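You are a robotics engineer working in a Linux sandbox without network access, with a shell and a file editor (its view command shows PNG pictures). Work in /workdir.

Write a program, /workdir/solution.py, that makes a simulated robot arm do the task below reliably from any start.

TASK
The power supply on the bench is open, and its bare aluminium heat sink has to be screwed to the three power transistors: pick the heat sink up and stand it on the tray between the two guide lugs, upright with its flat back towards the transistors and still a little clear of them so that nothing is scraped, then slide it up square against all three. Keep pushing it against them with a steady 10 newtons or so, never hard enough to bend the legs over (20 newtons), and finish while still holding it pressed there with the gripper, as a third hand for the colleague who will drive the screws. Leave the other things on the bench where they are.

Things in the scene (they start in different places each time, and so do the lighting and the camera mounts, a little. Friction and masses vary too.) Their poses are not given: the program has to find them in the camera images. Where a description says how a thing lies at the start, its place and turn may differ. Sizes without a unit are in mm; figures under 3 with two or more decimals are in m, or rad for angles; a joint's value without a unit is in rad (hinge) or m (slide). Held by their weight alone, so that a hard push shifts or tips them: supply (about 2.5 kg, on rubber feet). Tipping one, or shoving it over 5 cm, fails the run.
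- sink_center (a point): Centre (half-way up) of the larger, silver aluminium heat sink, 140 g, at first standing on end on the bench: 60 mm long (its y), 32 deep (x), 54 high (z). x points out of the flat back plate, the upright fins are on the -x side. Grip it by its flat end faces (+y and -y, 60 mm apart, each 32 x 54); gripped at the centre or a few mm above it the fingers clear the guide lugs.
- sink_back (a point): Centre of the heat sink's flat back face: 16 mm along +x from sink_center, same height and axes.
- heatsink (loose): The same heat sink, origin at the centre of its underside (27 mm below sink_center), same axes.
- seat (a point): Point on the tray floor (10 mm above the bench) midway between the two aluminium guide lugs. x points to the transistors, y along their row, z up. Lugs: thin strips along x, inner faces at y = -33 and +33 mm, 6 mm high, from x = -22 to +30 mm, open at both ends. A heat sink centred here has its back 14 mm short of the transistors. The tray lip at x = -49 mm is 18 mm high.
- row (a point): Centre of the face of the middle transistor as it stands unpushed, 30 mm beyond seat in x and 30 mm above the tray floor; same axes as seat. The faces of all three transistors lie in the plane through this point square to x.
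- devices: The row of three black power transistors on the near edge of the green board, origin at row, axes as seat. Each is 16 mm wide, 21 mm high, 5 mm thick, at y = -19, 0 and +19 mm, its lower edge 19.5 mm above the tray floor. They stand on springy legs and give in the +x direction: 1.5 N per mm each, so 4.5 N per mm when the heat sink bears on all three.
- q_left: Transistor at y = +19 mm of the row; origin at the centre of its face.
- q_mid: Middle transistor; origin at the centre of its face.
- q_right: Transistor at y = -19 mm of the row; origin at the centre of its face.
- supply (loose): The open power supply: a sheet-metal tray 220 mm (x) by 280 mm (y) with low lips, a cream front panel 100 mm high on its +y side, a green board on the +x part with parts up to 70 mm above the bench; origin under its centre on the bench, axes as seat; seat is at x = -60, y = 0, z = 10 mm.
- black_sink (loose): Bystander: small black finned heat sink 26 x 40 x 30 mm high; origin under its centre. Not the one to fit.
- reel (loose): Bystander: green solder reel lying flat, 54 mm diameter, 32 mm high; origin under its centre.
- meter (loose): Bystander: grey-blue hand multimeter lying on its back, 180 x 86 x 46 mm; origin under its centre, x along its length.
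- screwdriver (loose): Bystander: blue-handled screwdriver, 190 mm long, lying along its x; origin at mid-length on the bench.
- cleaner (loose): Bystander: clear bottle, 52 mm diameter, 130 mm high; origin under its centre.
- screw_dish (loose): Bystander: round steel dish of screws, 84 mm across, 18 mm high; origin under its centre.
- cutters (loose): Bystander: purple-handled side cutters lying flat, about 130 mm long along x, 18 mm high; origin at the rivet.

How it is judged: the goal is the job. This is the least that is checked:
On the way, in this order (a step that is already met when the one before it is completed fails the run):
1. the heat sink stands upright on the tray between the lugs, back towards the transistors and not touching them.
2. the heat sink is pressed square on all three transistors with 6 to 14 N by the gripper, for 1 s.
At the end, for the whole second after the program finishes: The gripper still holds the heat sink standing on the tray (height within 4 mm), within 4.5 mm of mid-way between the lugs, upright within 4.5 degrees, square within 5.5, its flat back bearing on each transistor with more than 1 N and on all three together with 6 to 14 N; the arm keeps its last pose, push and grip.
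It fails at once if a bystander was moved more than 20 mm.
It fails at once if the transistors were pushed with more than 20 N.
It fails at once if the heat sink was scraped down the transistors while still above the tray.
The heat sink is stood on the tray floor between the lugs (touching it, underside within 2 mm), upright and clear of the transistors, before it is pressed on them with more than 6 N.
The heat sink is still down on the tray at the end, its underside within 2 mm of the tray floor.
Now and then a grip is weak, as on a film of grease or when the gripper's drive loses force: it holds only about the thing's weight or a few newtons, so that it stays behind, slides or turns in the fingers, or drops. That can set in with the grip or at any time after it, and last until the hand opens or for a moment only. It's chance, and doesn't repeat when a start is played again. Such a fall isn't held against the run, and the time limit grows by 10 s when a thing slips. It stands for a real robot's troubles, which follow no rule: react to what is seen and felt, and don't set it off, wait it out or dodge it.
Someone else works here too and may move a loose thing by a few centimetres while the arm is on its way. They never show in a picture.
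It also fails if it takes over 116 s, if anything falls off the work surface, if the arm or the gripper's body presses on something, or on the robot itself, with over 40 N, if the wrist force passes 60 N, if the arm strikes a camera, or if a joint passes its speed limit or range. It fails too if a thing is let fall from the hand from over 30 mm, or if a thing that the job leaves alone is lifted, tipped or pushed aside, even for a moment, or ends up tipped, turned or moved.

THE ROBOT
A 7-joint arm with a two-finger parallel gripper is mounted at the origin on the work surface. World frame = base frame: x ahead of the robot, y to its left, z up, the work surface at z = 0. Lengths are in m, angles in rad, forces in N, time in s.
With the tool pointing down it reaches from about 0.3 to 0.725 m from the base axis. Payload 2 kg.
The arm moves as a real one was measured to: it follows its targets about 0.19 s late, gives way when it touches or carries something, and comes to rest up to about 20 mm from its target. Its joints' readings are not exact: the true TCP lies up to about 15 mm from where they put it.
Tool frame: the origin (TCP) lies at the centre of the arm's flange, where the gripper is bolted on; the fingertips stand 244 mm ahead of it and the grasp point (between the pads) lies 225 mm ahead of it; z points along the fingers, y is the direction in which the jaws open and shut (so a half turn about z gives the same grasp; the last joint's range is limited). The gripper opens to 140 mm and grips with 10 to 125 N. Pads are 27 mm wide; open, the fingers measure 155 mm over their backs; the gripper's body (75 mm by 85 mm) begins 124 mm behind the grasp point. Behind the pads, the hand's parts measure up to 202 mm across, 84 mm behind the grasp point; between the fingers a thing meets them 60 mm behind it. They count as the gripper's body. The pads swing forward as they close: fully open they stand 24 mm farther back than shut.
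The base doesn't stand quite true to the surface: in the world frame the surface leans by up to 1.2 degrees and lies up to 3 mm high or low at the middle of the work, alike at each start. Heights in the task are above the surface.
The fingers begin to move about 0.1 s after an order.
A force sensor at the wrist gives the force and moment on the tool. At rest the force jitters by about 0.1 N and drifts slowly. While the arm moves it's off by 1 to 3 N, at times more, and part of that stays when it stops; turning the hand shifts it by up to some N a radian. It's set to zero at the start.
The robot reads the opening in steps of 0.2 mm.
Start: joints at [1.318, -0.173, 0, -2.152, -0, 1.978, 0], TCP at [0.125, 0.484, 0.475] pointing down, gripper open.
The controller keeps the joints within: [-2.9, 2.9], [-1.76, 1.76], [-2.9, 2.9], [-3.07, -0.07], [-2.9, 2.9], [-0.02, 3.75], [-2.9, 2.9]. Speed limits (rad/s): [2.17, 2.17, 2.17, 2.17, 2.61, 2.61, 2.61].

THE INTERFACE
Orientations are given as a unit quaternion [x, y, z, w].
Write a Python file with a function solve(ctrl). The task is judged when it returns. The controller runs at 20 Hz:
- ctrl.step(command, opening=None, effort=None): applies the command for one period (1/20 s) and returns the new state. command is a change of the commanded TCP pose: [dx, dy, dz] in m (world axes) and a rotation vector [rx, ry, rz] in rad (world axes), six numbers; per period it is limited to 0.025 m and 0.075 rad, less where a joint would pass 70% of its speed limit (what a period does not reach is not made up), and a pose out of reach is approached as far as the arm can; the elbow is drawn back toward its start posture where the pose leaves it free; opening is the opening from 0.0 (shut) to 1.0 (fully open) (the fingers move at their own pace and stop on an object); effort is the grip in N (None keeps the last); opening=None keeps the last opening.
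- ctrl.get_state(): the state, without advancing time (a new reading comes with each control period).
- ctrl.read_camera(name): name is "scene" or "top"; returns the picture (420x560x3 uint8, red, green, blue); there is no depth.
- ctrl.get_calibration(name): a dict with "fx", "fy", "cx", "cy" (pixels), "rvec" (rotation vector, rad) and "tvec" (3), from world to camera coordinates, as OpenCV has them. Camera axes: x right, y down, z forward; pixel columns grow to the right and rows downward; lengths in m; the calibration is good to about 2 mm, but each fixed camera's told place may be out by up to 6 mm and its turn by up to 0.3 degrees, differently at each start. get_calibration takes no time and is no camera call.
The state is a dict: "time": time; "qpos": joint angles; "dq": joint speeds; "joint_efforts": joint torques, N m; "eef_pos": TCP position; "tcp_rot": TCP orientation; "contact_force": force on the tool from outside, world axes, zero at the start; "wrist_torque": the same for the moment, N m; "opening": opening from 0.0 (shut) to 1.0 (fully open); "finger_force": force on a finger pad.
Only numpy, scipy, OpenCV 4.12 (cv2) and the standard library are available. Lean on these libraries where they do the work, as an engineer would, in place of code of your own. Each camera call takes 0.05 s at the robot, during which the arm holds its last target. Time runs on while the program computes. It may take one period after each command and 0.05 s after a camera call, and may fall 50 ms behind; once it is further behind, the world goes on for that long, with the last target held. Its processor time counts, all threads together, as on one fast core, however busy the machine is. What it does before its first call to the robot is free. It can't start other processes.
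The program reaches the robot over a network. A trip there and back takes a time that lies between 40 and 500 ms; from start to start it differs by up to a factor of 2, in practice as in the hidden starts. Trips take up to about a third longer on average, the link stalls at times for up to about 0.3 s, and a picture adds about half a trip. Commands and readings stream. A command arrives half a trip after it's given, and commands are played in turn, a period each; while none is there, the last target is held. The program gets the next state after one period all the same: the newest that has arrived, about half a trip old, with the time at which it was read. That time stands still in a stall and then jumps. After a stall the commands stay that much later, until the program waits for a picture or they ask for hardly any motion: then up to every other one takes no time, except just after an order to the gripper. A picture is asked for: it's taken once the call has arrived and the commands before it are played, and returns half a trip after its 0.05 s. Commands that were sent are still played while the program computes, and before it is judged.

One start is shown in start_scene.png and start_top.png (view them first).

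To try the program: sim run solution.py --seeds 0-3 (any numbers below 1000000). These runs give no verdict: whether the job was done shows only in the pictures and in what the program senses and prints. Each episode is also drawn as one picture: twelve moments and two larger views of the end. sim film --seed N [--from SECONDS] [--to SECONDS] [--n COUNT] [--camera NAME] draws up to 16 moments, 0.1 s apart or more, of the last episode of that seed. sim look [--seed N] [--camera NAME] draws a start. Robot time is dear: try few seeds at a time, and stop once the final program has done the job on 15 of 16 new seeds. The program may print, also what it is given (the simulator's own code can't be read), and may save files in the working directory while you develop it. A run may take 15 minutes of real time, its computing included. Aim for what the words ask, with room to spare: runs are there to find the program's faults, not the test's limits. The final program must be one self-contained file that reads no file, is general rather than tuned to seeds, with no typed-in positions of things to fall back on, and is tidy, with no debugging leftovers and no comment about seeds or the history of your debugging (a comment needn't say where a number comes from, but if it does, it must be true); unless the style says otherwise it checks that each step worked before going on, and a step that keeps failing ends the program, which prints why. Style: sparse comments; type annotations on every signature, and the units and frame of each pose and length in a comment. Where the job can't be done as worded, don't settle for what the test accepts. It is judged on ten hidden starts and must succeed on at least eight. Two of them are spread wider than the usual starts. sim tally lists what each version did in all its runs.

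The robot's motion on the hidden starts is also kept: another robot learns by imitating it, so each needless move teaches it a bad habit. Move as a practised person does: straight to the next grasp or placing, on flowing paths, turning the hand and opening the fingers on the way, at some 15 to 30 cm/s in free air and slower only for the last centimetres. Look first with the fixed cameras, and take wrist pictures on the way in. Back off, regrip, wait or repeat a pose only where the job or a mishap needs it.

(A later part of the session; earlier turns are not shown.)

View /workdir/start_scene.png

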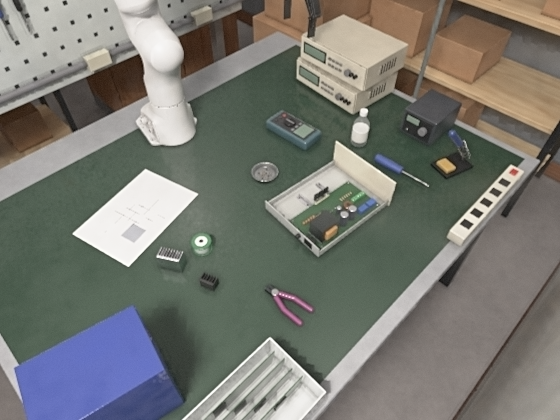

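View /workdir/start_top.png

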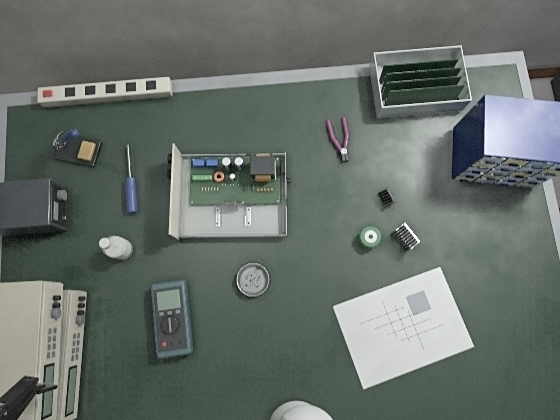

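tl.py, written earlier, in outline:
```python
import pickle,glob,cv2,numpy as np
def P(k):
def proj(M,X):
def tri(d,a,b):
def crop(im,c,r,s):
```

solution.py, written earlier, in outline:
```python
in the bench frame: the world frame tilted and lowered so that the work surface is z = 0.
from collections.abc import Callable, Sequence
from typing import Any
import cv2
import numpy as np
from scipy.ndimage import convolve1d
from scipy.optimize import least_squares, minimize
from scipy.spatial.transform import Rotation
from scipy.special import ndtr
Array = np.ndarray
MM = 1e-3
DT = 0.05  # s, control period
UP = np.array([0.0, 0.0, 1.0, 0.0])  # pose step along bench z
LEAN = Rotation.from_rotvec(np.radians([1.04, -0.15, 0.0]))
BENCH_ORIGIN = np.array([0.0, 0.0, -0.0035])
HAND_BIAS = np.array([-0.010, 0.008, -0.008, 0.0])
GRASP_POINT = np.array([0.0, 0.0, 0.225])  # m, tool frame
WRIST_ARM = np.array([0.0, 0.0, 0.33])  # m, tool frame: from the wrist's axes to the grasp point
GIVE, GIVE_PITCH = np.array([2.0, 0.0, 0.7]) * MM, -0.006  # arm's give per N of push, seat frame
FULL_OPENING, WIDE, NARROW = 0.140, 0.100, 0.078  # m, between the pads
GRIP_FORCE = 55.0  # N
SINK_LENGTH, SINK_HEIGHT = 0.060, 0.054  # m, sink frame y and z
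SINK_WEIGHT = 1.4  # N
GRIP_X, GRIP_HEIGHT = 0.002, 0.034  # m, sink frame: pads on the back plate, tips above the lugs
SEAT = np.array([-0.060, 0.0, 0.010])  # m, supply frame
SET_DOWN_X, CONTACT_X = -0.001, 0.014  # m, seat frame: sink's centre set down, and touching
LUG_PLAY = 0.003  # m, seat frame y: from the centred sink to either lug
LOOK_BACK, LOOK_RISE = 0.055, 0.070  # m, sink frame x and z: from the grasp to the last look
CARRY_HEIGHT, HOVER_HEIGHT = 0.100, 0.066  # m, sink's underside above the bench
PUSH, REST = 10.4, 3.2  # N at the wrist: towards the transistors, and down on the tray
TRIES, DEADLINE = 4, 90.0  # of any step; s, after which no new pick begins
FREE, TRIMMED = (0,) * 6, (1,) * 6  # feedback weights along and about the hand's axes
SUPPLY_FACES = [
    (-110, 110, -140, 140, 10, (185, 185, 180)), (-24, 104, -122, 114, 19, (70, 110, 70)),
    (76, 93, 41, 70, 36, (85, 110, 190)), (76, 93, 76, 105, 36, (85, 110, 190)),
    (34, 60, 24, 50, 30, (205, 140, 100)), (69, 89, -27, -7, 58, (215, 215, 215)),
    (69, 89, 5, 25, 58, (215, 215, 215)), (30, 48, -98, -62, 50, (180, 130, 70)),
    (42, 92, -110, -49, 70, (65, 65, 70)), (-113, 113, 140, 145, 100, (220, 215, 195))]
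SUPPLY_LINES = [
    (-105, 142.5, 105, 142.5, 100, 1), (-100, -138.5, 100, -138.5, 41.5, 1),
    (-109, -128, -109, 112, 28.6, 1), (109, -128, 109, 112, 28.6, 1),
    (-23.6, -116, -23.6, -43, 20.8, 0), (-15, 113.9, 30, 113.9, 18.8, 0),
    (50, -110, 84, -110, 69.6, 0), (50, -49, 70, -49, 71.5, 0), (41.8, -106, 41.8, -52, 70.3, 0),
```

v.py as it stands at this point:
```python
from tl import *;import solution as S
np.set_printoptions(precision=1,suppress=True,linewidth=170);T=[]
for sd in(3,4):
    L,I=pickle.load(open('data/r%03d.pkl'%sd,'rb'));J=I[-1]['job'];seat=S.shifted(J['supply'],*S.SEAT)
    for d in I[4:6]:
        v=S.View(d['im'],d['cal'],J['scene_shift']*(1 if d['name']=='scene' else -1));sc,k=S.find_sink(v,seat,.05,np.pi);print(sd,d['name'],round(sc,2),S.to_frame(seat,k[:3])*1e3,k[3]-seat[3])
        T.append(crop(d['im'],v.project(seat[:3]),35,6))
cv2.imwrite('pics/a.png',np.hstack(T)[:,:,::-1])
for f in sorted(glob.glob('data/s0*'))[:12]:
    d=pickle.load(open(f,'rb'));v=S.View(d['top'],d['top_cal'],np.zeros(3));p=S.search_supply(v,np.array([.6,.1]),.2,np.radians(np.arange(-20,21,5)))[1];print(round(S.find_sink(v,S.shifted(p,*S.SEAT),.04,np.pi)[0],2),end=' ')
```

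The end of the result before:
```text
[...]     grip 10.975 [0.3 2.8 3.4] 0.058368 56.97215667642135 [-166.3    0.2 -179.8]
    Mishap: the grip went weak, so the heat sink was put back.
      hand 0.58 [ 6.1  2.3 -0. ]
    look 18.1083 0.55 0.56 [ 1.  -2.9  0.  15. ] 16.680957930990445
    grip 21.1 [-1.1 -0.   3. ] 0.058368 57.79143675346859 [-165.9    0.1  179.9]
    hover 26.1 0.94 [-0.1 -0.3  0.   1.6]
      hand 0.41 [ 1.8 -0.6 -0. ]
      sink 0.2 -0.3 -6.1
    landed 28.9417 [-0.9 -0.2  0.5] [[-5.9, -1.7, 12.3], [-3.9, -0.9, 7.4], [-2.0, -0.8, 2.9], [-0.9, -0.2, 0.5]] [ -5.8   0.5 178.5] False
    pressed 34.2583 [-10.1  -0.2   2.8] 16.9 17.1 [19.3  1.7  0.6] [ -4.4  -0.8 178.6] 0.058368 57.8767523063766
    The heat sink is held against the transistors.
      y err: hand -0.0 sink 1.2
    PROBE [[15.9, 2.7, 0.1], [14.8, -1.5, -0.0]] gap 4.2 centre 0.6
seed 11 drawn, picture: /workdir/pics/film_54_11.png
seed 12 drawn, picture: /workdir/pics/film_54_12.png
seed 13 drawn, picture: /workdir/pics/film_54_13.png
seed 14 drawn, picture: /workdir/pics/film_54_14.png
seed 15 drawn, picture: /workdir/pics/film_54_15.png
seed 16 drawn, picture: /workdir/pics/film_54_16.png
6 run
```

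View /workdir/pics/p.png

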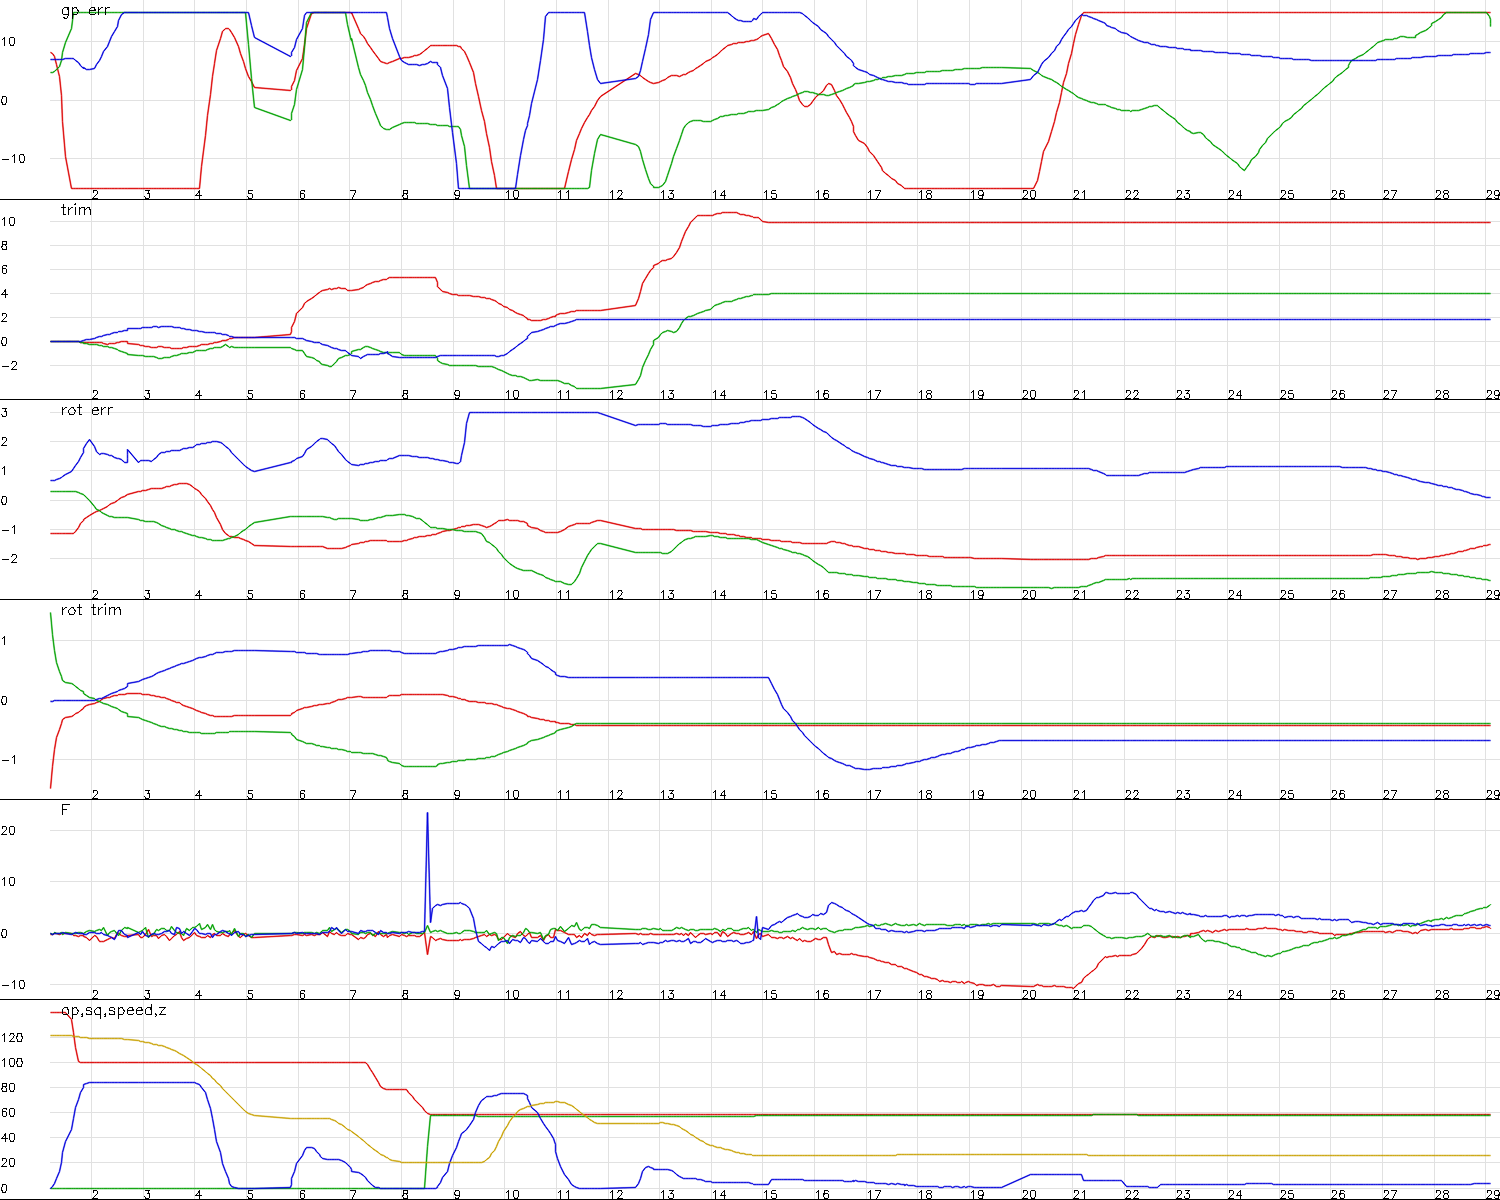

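```bash
cd /workdir; mkdir -p data/v4; cp data/r01[1-6].pkl data/v4/; cat > hv.py <<'E'
from tl import *;import solution as S
from scipy.spatial.transform import Rotation as Ro
class C:
    def __init__(s,st): s.st=st
    def get_state(s): return s.st
T=[]
for f in sorted(glob.glob('data/v4/*'))+['data/v3/r008.pkl','data/v3/r004.pkl']:
    L,I=pickle.load(open(f,'rb'));d=I[-3];a=S.Arm(C(d['st']));v=S.View(d['im'],d['cal'],I[-1]['job']['scene_shift'])
    sc,seen=S.find_hand(v,a.point,a.turn,a.width);c=np.round(v.project(a.point+[0,0,.035]));im=np.uint8(255*(crop(v.rgb,c,33,7).clip(0,255)/255)**.7);M=np.zeros(im.shape[:2],np.uint8)
    for b in S.finger_links(a.width): cv2.fillConvexPoly(M,cv2.convexHull(np.int32((v.project(seen+a.turn.apply(b))-c+33.5)*7)),255)
    cv2.drawContours(im,cv2.findContours(M,cv2.RETR_LIST,cv2.CHAIN_APPROX_NONE)[0],-1,(255,0,0));cv2.putText(im,f[-8:-4]+' %.2f'%sc,(5,20),0,.7,(255,255,0),2);T.append(im)
cv2.imwrite('pics/a.png',np.vstack([np.hstack(T[i:i+4]) for i in(0,4)])[:,:,::-1])
E
python3 hv.py
```

View /workdir/pics/a.png

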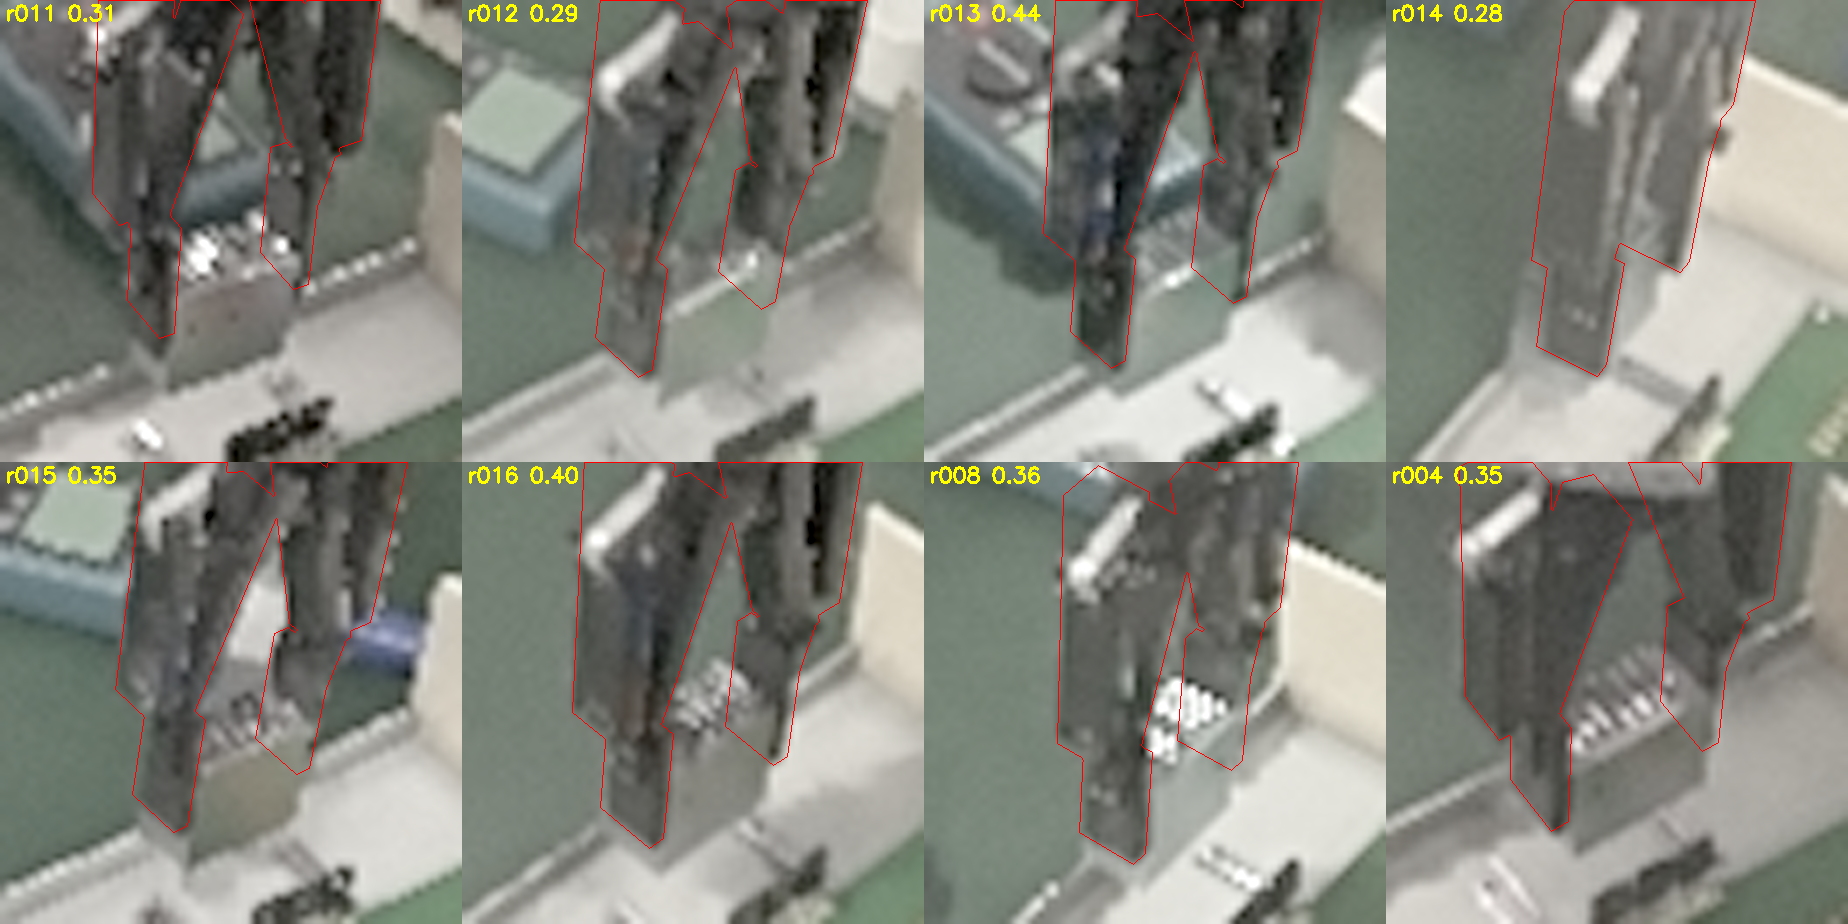

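```bash
cd /workdir; cat > bm.py <<'E'
from tl import *;import solution as S
from scipy.spatial.transform import Rotation as Ro
np.set_printoptions(precision=1,suppress=True,linewidth=220);MM=1e-3;cv2.setNumThreads(1)
class C:
    def __init__(s,st): s.st=st
    def get_state(s): return s.st
A=lambda st:S.Arm(C(st))
def load():
  X=[];LK=[]
  for f in sorted(glob.glob('data/v[3-9]/*'))+['data/old/r%03d.pkl'%i for i in(7,8)]:
    L,I=pickle.load(open(f,'rb'));sd=int(f[-7:-4]);J=I[-1]['job']
    if sd==2 or len(I)<6: continue
    d=I[-3];v=S.View(d['im'],d['cal'],J['scene_shift']);bg=S.View(I[1]['im'],d['cal'],J['scene_shift']);seat=S.shifted(S.fit_supply(v,J['supply'])[1],*S.SEAT)
    n=I[-2]['n'];e=len(L)-(345 if 'v3' in f and sd in(3,4) else 0);ar=[A(l['st']) for l in L[n:e]]
    y=np.array([S.to_frame(seat,a.point+a.turn.apply([0,0,a.point[2]-.013]))[1] for a in ar]);k=y.argmax();yt=-(y[k]+y[k:].min())/2
    sq=np.array([l['st']['finger_force'] for l in L]);g=[i for i in range(1,d['n']) if sq[i]>44 and sq[i-1]<=44][-1];rise=A(L[g+4]['st']).point[2]
    X.append(dict(tag=f[5:-4],v=v,bg=bg,a=A(d['st']),seat=seat,yt=yt,rise=rise))
    LK.append(dict(tag=f[5:-4],v=S.View(I[2]['im'],d['cal'],J['scene_shift']),bg=bg,a=A(I[2]['st'])))
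  return X,LK
P0=np.array([11.5,63,18,68,21.5,95.5,57,57,80,12.5,23,20,22,42.5,2,24,15,69,8, 33,66,6,31,-5,10,10,0.])
def links(width,p):
    w=width/2/MM;sw=np.arcsin(w/100-.049);tip=138+p[26]+100*np.cos(sw)
    L=(((w+3.75,tip),(w+3.75,tip-p[7]),7.5,27),((12.7,p[8]),(w+p[0],tip-p[1]),p[9],p[10]),((30.6+p[4]*np.sin(sw+p[5]/50),p[6]+p[4]*np.cos(sw+p[5]/50)),(w+p[2],tip-p[3]),p[11],p[12]),((w+p[16],tip-p[17]),(w+p[18],tip-p[13]),p[14],p[15]),
      ((p[19]+p[21]*np.sin(sw+1+p[23]/50),p[20]+p[21]*np.cos(sw+1+p[23]/50)),(p[19]+p[22]*np.sin(sw+1+p[23]/50),p[20]+p[22]*np.cos(sw+1+p[23]/50)),p[24],p[25]))
    B=[]
    for a,b,t,br in L:
        a,b=np.array(a),np.array(b);n=(b-a)[::-1]*[1,-1]*t/2/np.linalg.norm(b-a)
        box=np.array([[x,*c] for x in(-br/2,br/2) for c in(a+n,a-n,b+n,b-n)]);B+=[box*[1,s,1]*MM-S.GRASP_POINT for s in(1,-1)]
    return B
half,reach,fine=45,9,4
def sl(im,k):
    s=np.dstack(np.gradient(im));return s/(np.linalg.norm(s,axis=2,keepdims=True)+k)
def prep(x):
    v,a=x['v'],x['a'];x['mid']=mid=np.round(v.project(a.point+a.turn.apply([0,0,-.051])));get=lambda im:cv2.getRectSubPix(im,(2*(half+reach)+1,)*2,tuple(mid))
    I=np.log(get(v.rgb)+20);B=np.log(get(x['bg'].rgb)+20);g=I.mean(2);ch=lambda I:np.dstack([I[...,0]-I[...,1],I[...,2]-I[...,1]])
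    d=g-B.mean(2);dc=np.linalg.norm(cv2.GaussianBlur(ch(I)-ch(B),(0,0),.6),axis=2)
    fg=np.tanh(np.hypot(dc/.12,np.where(d>0,d/.3,d/.7)))
    x['F']=dict(grey=sl(g,.12),chroma=sl(cv2.GaussianBlur(np.linalg.norm(ch(I),axis=2),(0,0),.7),.03),diff=sl(-cv2.GaussianBlur(fg,(0,0),.5),.2),ratio=sl(d,.12))
def draw(x,boxes):
    v,a=x['v'],x['a'];sh=np.zeros(((2*half+1)*fine,)*2,np.uint8)
    for b in boxes: cv2.fillConvexPoly(sh,cv2.convexHull(np.int32(((v.project(a.point+a.turn.apply(b))-x['mid']+half+.5)*fine-.5)*16)),255,8,4)
    return cv2.GaussianBlur(cv2.resize(sh,(2*half+1,)*2,interpolation=cv2.INTER_AREA)/np.float32(255),(0,0),.5)
def maps(x,p,top=-.111):
    v,a=x['v'],x['a'];B=links(a.width,p);gr=lambda s:-np.dstack(np.gradient(s));o=gr(draw(x,B[:8]));wr=v.project(a.point+a.turn.apply([0,0,top]))
    grid=np.dstack(np.meshgrid(*[np.arange(-half,half+1)]*2))+x['mid'];o*=((grid-wr)@(x['mid']-wr)>0)[...,None];far=np.sign(a.turn.apply([0,1,0])@(a.point-v.eye));out={}
    if 'rise' in x:
        blk=np.array([[u,far*y,z] for u in(-18,18) for y in(-8,30) for z in(-24,30)])*MM;o*=(draw(x,[blk])<.5)[...,None]
        sk=np.array([[u-2,y,x['rise']/MM-z] for u in(-16,16) for y in(-30,30) for z in(0,54)])*MM
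        so=gr(draw(x,[sk]+B[:8]))*(cv2.dilate(draw(x,B[:8]),np.ones((3,3)))<.05)[...,None]
    N=np.linalg.norm(o,axis=2).sum()
    for k,F in x['F'].items(): out[k]=cv2.matchTemplate(F,o,cv2.TM_CCORR)/N
    out['knuckle']=cv2.matchTemplate(x['F']['grey'],-gr(draw(x,[B[8 if far<0 else 9]])),cv2.TM_CCORR)/N
    out['sink']=cv2.matchTemplate(x['F']['ratio'],so,cv2.TM_CCORR)/N if 'rise' in x else 0
    return out
def solve(x,M,w):
    sc,at=S.peak_of(np.float32(sum(M[k]*u for k,u in w.items())));v,a=x['v'],x['a'];r=v.ray(v.project(a.point)+at-reach);return sc,v.eye+r*(a.point[2]-v.eye[2])/r[2]-a.point
def ev(X,MS,w):
    e=np.array([(solve(x,M,w)[1]@S.rot_z(x['seat'][3]))[1]-x['yt'] for x,M in zip(X,MS)])*1e3;print(w,'mean %.1f sd %.2f'%(e.mean(),e.std()),e)
if __name__=='__main__':
    X,LK=load();[prep(x) for x in X+LK];print([x['tag'] for x in X]);MS=[maps(x,P0) for x in X]
    for w in(dict(grey=1),dict(chroma=1),dict(diff=1),dict(ratio=1),dict(grey=1,chroma=1),dict(grey=1,diff=1),dict(ratio=1,diff=1),dict(ratio=1,chroma=1),dict(ratio=1,diff=1,sink=1),dict(ratio=1,diff=1,knuckle=2),dict(ratio=1,diff=1,chroma=1)): ev(X,MS,w)
E
python3 bm.py
```

```text
['v3/r003', 'v3/r004', 'v3/r005', 'v3/r006', 'v3/r007', 'v3/r008', 'v3/r009', 'v3/r010', 'v3/r011', 'v4/r011', 'v4/r012', 'v4/r013', 'v4/r014', 'v4/r015', 'v4/r016', 'old/r007', 'old/r008']
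{'grey': 1} mean 0.0 sd 2.25 [-0.5  0.5  0.4 -1.  -0.6  0.2 -1.2 -1.2  1.2  8.2 -0.1 -1.  -2.1 -2.2 -0.4 -0.9  1.2]
{'chroma': 1} mean 6.3 sd 12.59 [  8.   -5.8  38.4  -9.4   8.   11.4  10.4  27.1   0.2   3.4   7.2   7.1 -16.1   7.5  -7.9   5.2  12.6]
{'diff': 1} mean -1.8 sd 1.90 [-2.3  0.1  0.2 -1.2 -2.   1.6 -1.1 -6.2 -1.7 -1.6 -1.3 -0.4 -3.7 -4.8 -0.7 -3.8 -1. ]
{'ratio': 1} mean 0.0 sd 1.88 [-0.6  0.3  0.2  0.3 -0.8  0.4 -1.4  0.   1.9  6.2 -0.  -1.  -1.8 -2.8  0.4 -1.2  0.8]
{'grey': 1, 'chroma': 1} mean 1.0 sd 2.18 [ 1.1  1.3  1.1  1.2 -0.2  1.  -0.6 -0.2  2.   1.9  0.4  7.9 -2.9 -1.4  1.3 -0.5  2.8]
{'grey': 1, 'diff': 1} mean -0.4 sd 1.19 [-0.5  0.4  0.3 -1.1 -0.7  0.4 -1.1  1.7  1.3  0.8 -0.7 -0.7 -2.6 -2.9 -0.3 -1.3  0.1]
{'ratio': 1, 'diff': 1} mean -0.3 sd 1.40 [-0.6  0.2  0.2 -0.2 -1.   0.7 -1.3  2.4  1.8  1.1 -0.7 -0.8 -2.5 -3.2  0.1 -1.7  0.3]
{'ratio': 1, 'chroma': 1} mean 1.2 sd 2.98 [ 0.8  0.7  0.8  2.  -0.4  1.6 -1.6  1.2  6.4  9.9  0.5  1.6 -3.  -2.2  0.7 -1.   2.9]
{'ratio': 1, 'diff': 1, 'sink': 1} mean 0.7 sd 2.48 [-1.8  0.2 -0.7 -1.8  4.5 -0.   0.1  2.6  6.6  1.3 -0.7  0.1 -2.  -1.5  1.4 -1.5  4.5]
{'ratio': 1, 'diff': 1, 'knuckle': 2} mean -0.8 sd 1.49 [-0.6 -0.1  0.1 -0.1 -1.3 -0.2 -1.6  4.  -1.8  0.5 -0.8 -1.4 -1.4 -3.  -1.3 -2.5 -1.3]
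{'ratio': 1, 'diff': 1, 'chroma': 1} mean -0.0 sd 1.58 [-1.2  0.4  0.4  0.8 -1.   1.5 -1.3  4.1 -0.8  1.1 -0.5  0.4 -3.1 -1.4  0.3 -1.5  1.4]
```

```bash
cd /workdir; cat > bm2.py <<'E'
from bm import *
from multiprocessing import Pool
X,LK=load();[prep(x) for x in X+LK]
for x in X+LK: x['F']={k:x['F'][k] for k in('grey','diff','ratio')}
W=dict(grey=1,diff=1,knuckle=1)
def cost(p): return -np.mean([solve(x,maps(x,p),W)[0] for x in X+LK])
p=P0.copy();best=cost(p);print(best)
with Pool(4) as pool:
  for st in(3,2,2,1):
    for i in range(26):
        c=[p+np.eye(27)[i]*k*st for k in(-2,-1,1,2)];r=pool.map(cost,c)
        if min(r)<best-3e-4: best=min(r);p=c[int(np.argmin(r))]
    print(best,p.tolist())
np.save('data/p.npy',p)
MS=[maps(x,p) for x in X]
for w in(dict(grey=1),dict(grey=1,diff=1),W,dict(grey=1,diff=1,knuckle=2),dict(grey=1,diff=.6,knuckle=1),dict(grey=1,knuckle=1)): ev(X,MS,w)
for x,M,l in zip(X,MS,LK):
    sc,e=solve(x,M,W);a=x['a'];top=a.pose();top[:3]+=e+a.turn.apply([-.002,0,x['rise']-.054]);s2,k=S.match_sink(x['v'],top-.054*S.UP,.009);d=S.to_frame(top,k[:3])*1e3;hy=((e@S.rot_z(x['seat'][3]))[1]-x['yt'])*1e3
    s3,e3=solve(l,maps(l,p),W);yaw=S.find_sink(x['v'],k,.003,0)[1][3]-top[3]
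    print(x['tag'],'%.2f %.2f hand %.1f fin %.1f raw %.1f x %.1f yaw %.1f'%(sc,s2,hy,(hy+d[1]-1+3.64)%7.275-3.64+1,d[1],d[0],yaw*57.3),e*1e3,'look %.2f'%s3,e3*1e3)
E
time python3 bm2.py
```

```text
-0.8510924568947624
-0.8787843339583453 [11.5, 60.0, 18.0, 71.0, 21.5, 95.5, 57.0, 60.0, 74.0, 12.5, 26.0, 20.0, 22.0, 42.5, 2.0, 21.0, 15.0, 69.0, 8.0, 33.0, 66.0, 0.0, 34.0, -8.0, 4.0, 7.0, 0.0]
-0.9077705548090094 [11.5, 58.0, 18.0, 69.0, 21.5, 95.5, 57.0, 60.0, 78.0, 12.5, 26.0, 20.0, 22.0, 38.5, 4.0, 21.0, 15.0, 69.0, 8.0, 33.0, 62.0, -4.0, 36.0, -8.0, 4.0, 7.0, 0.0]
-0.9094850122928619 [13.5, 58.0, 18.0, 71.0, 21.5, 95.5, 61.0, 60.0, 78.0, 12.5, 26.0, 20.0, 22.0, 38.5, 4.0, 19.0, 15.0, 69.0, 8.0, 33.0, 62.0, -4.0, 36.0, -8.0, 4.0, 7.0, 0.0]
-0.9145130637814017 [12.5, 60.0, 18.0, 71.0, 21.5, 95.5, 61.0, 60.0, 77.0, 12.5, 26.0, 20.0, 21.0, 36.5, 4.0, 19.0, 15.0, 69.0, 8.0, 33.0, 62.0, -4.0, 36.0, -7.0, 4.0, 7.0, 0.0]
{'grey': 1} mean -1.1 sd 1.16 [-1.6 -0.4 -0.7 -1.2 -1.4 -0.4 -2.2 -2.1 -0.3  1.3 -0.3 -1.7 -3.2 -3.  -0.8 -1.7  0.6]
{'grey': 1, 'diff': 1} mean -1.3 sd 1.19 [-1.6 -0.5 -0.7 -1.2 -1.8 -0.2 -2.5  0.2 -1.9  0.5 -0.9 -1.2 -3.5 -3.9 -1.  -2.1  0.1]
{'grey': 1, 'diff': 1, 'knuckle': 1} mean -1.2 sd 1.05 [-2.3 -0.5 -0.5 -0.2 -1.5 -0.3 -1.9 -0.1 -1.7  0.7 -0.7 -1.1 -3.1 -3.1 -1.6 -2.2 -0.4]
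{'grey': 1, 'diff': 1, 'knuckle': 2} mean -1.1 sd 1.01 [-1.8 -0.6 -0.5  0.1 -1.3 -0.4 -1.5 -0.1 -1.8  0.7 -0.6 -1.1 -3.  -2.9 -1.7 -2.3 -0.5]
{'grey': 1, 'diff': 0.6, 'knuckle': 1} mean -1.2 sd 1.03 [-2.4 -0.5 -0.5 -0.1 -1.4 -0.4 -1.8 -0.5 -1.6  0.8 -0.7 -1.2 -3.1 -3.  -1.6 -2.1 -0.3]
{'grey': 1, 'knuckle': 1} mean -1.0 sd 1.18 [-2.6 -0.5 -0.5 -0.  -1.3 -0.4 -1.5 -1.6  1.2  1.1 -0.5 -1.3 -2.9 -2.8 -1.6 -2.  -0.2]
v3/r003 0.94 0.46 hand -2.3 fin -0.3 raw 2.0 x 3.7 yaw 2.6 [ 4.9 -3.   0. ] look 1.01 [ 6.7 -1.   0. ]
v3/r004 0.84 0.34 hand -0.5 fin 0.8 raw 1.3 x 1.7 yaw 2.6 [-4.2  1.4 -0. ] look 0.97 [-1.6 -0.7  0. ]
v3/r005 1.17 0.43 hand -0.5 fin 1.3 raw 1.8 x 4.4 yaw 0.9 [ 1.7 -2.5 -0. ] look 1.01 [ 0.8  0.5 -0. ]
v3/r006 0.99 0.34 hand -0.2 fin 1.1 raw 1.3 x 5.3 yaw 0.9 [-0.2 -0.2  0. ] look 0.98 [-0.5  2.2 -0. ]
v3/r007 0.77 0.45 hand -1.5 fin 1.5 raw 3.0 x -4.0 yaw 1.7 [-0.2  0.1 -0. ] look 1.02 [-0.1  0.3  0. ]
v3/r008 0.89 0.12 hand -0.3 fin 1.2 raw 1.5 x 1.0 yaw 2.6 [10.1 -5.7 -0. ] look 0.83 [9.2 4.  0. ]
v3/r009 1.17 0.33 hand -1.9 fin 0.6 raw 2.5 x -6.5 yaw 1.7 [4.4 2.  0. ] look 0.98 [2.9 4.7 0. ]
v3/r010 0.54 0.45 hand -0.1 fin 1.5 raw 1.6 x -4.0 yaw 2.6 [2.3 2.1 0. ] look 0.95 [5.7 3.7 0. ]
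v3/r011 0.72 0.21 hand -1.7 fin -0.6 raw 1.1 x -0.1 yaw 1.7 [-4.6 -2.8 -0. ] look 0.88 [-5.6  1.1  0. ]
v4/r011 0.78 0.19 hand 0.7 fin 1.1 raw 0.4 x 2.6 yaw 0.0 [-6.1 -1.4 -0. ] look 0.86 [-5.7  1.8  0. ]
v4/r012 0.86 0.33 hand -0.7 fin 1.4 raw 2.2 x 1.6 yaw 3.4 [ 5.6 -1.9 -0. ] look 0.86 [9.7 6.1 0. ]
v4/r013 1.00 0.25 hand -1.1 fin 0.4 raw 1.5 x -1.0 yaw 3.4 [ 3.1  1.8 -0. ] look 1.24 [8.3 2.9 0. ]
v4/r014 0.90 0.15 hand -3.1 fin -0.2 raw -4.3 x 8.3 yaw 3.4 [-0.9  4.5  0. ] look 0.70 [ 3.6 12.5  0. ]
v4/r015 0.87 0.26 hand -3.1 fin 1.2 raw 4.2 x -0.4 yaw 0.0 [ 1.7 -0.3  0. ] look 0.78 [ 4.7  7.1 -0. ]
v4/r016 0.99 0.20 hand -1.6 fin 1.2 raw -4.5 x -1.8 yaw 3.4 [ 3.1 -2.3  0. ] look 1.22 [ 6.4  1.8 -0. ]
old/r007 0.71 0.50 hand -2.2 fin 1.1 raw 3.3 x 3.3 yaw 0.9 [-0.6  0.4  0. ] look 1.04 [-0.3  0.5  0. ]
old/r008 0.84 0.13 hand -0.4 fin 0.8 raw -6.1 x 3.8 yaw 3.4 [ 9.6 -5.  -0. ] look 0.78 [9.2 3.9 0. ]

real	0m44.755s
user	2m28.429s
sys	0m0.419s
```

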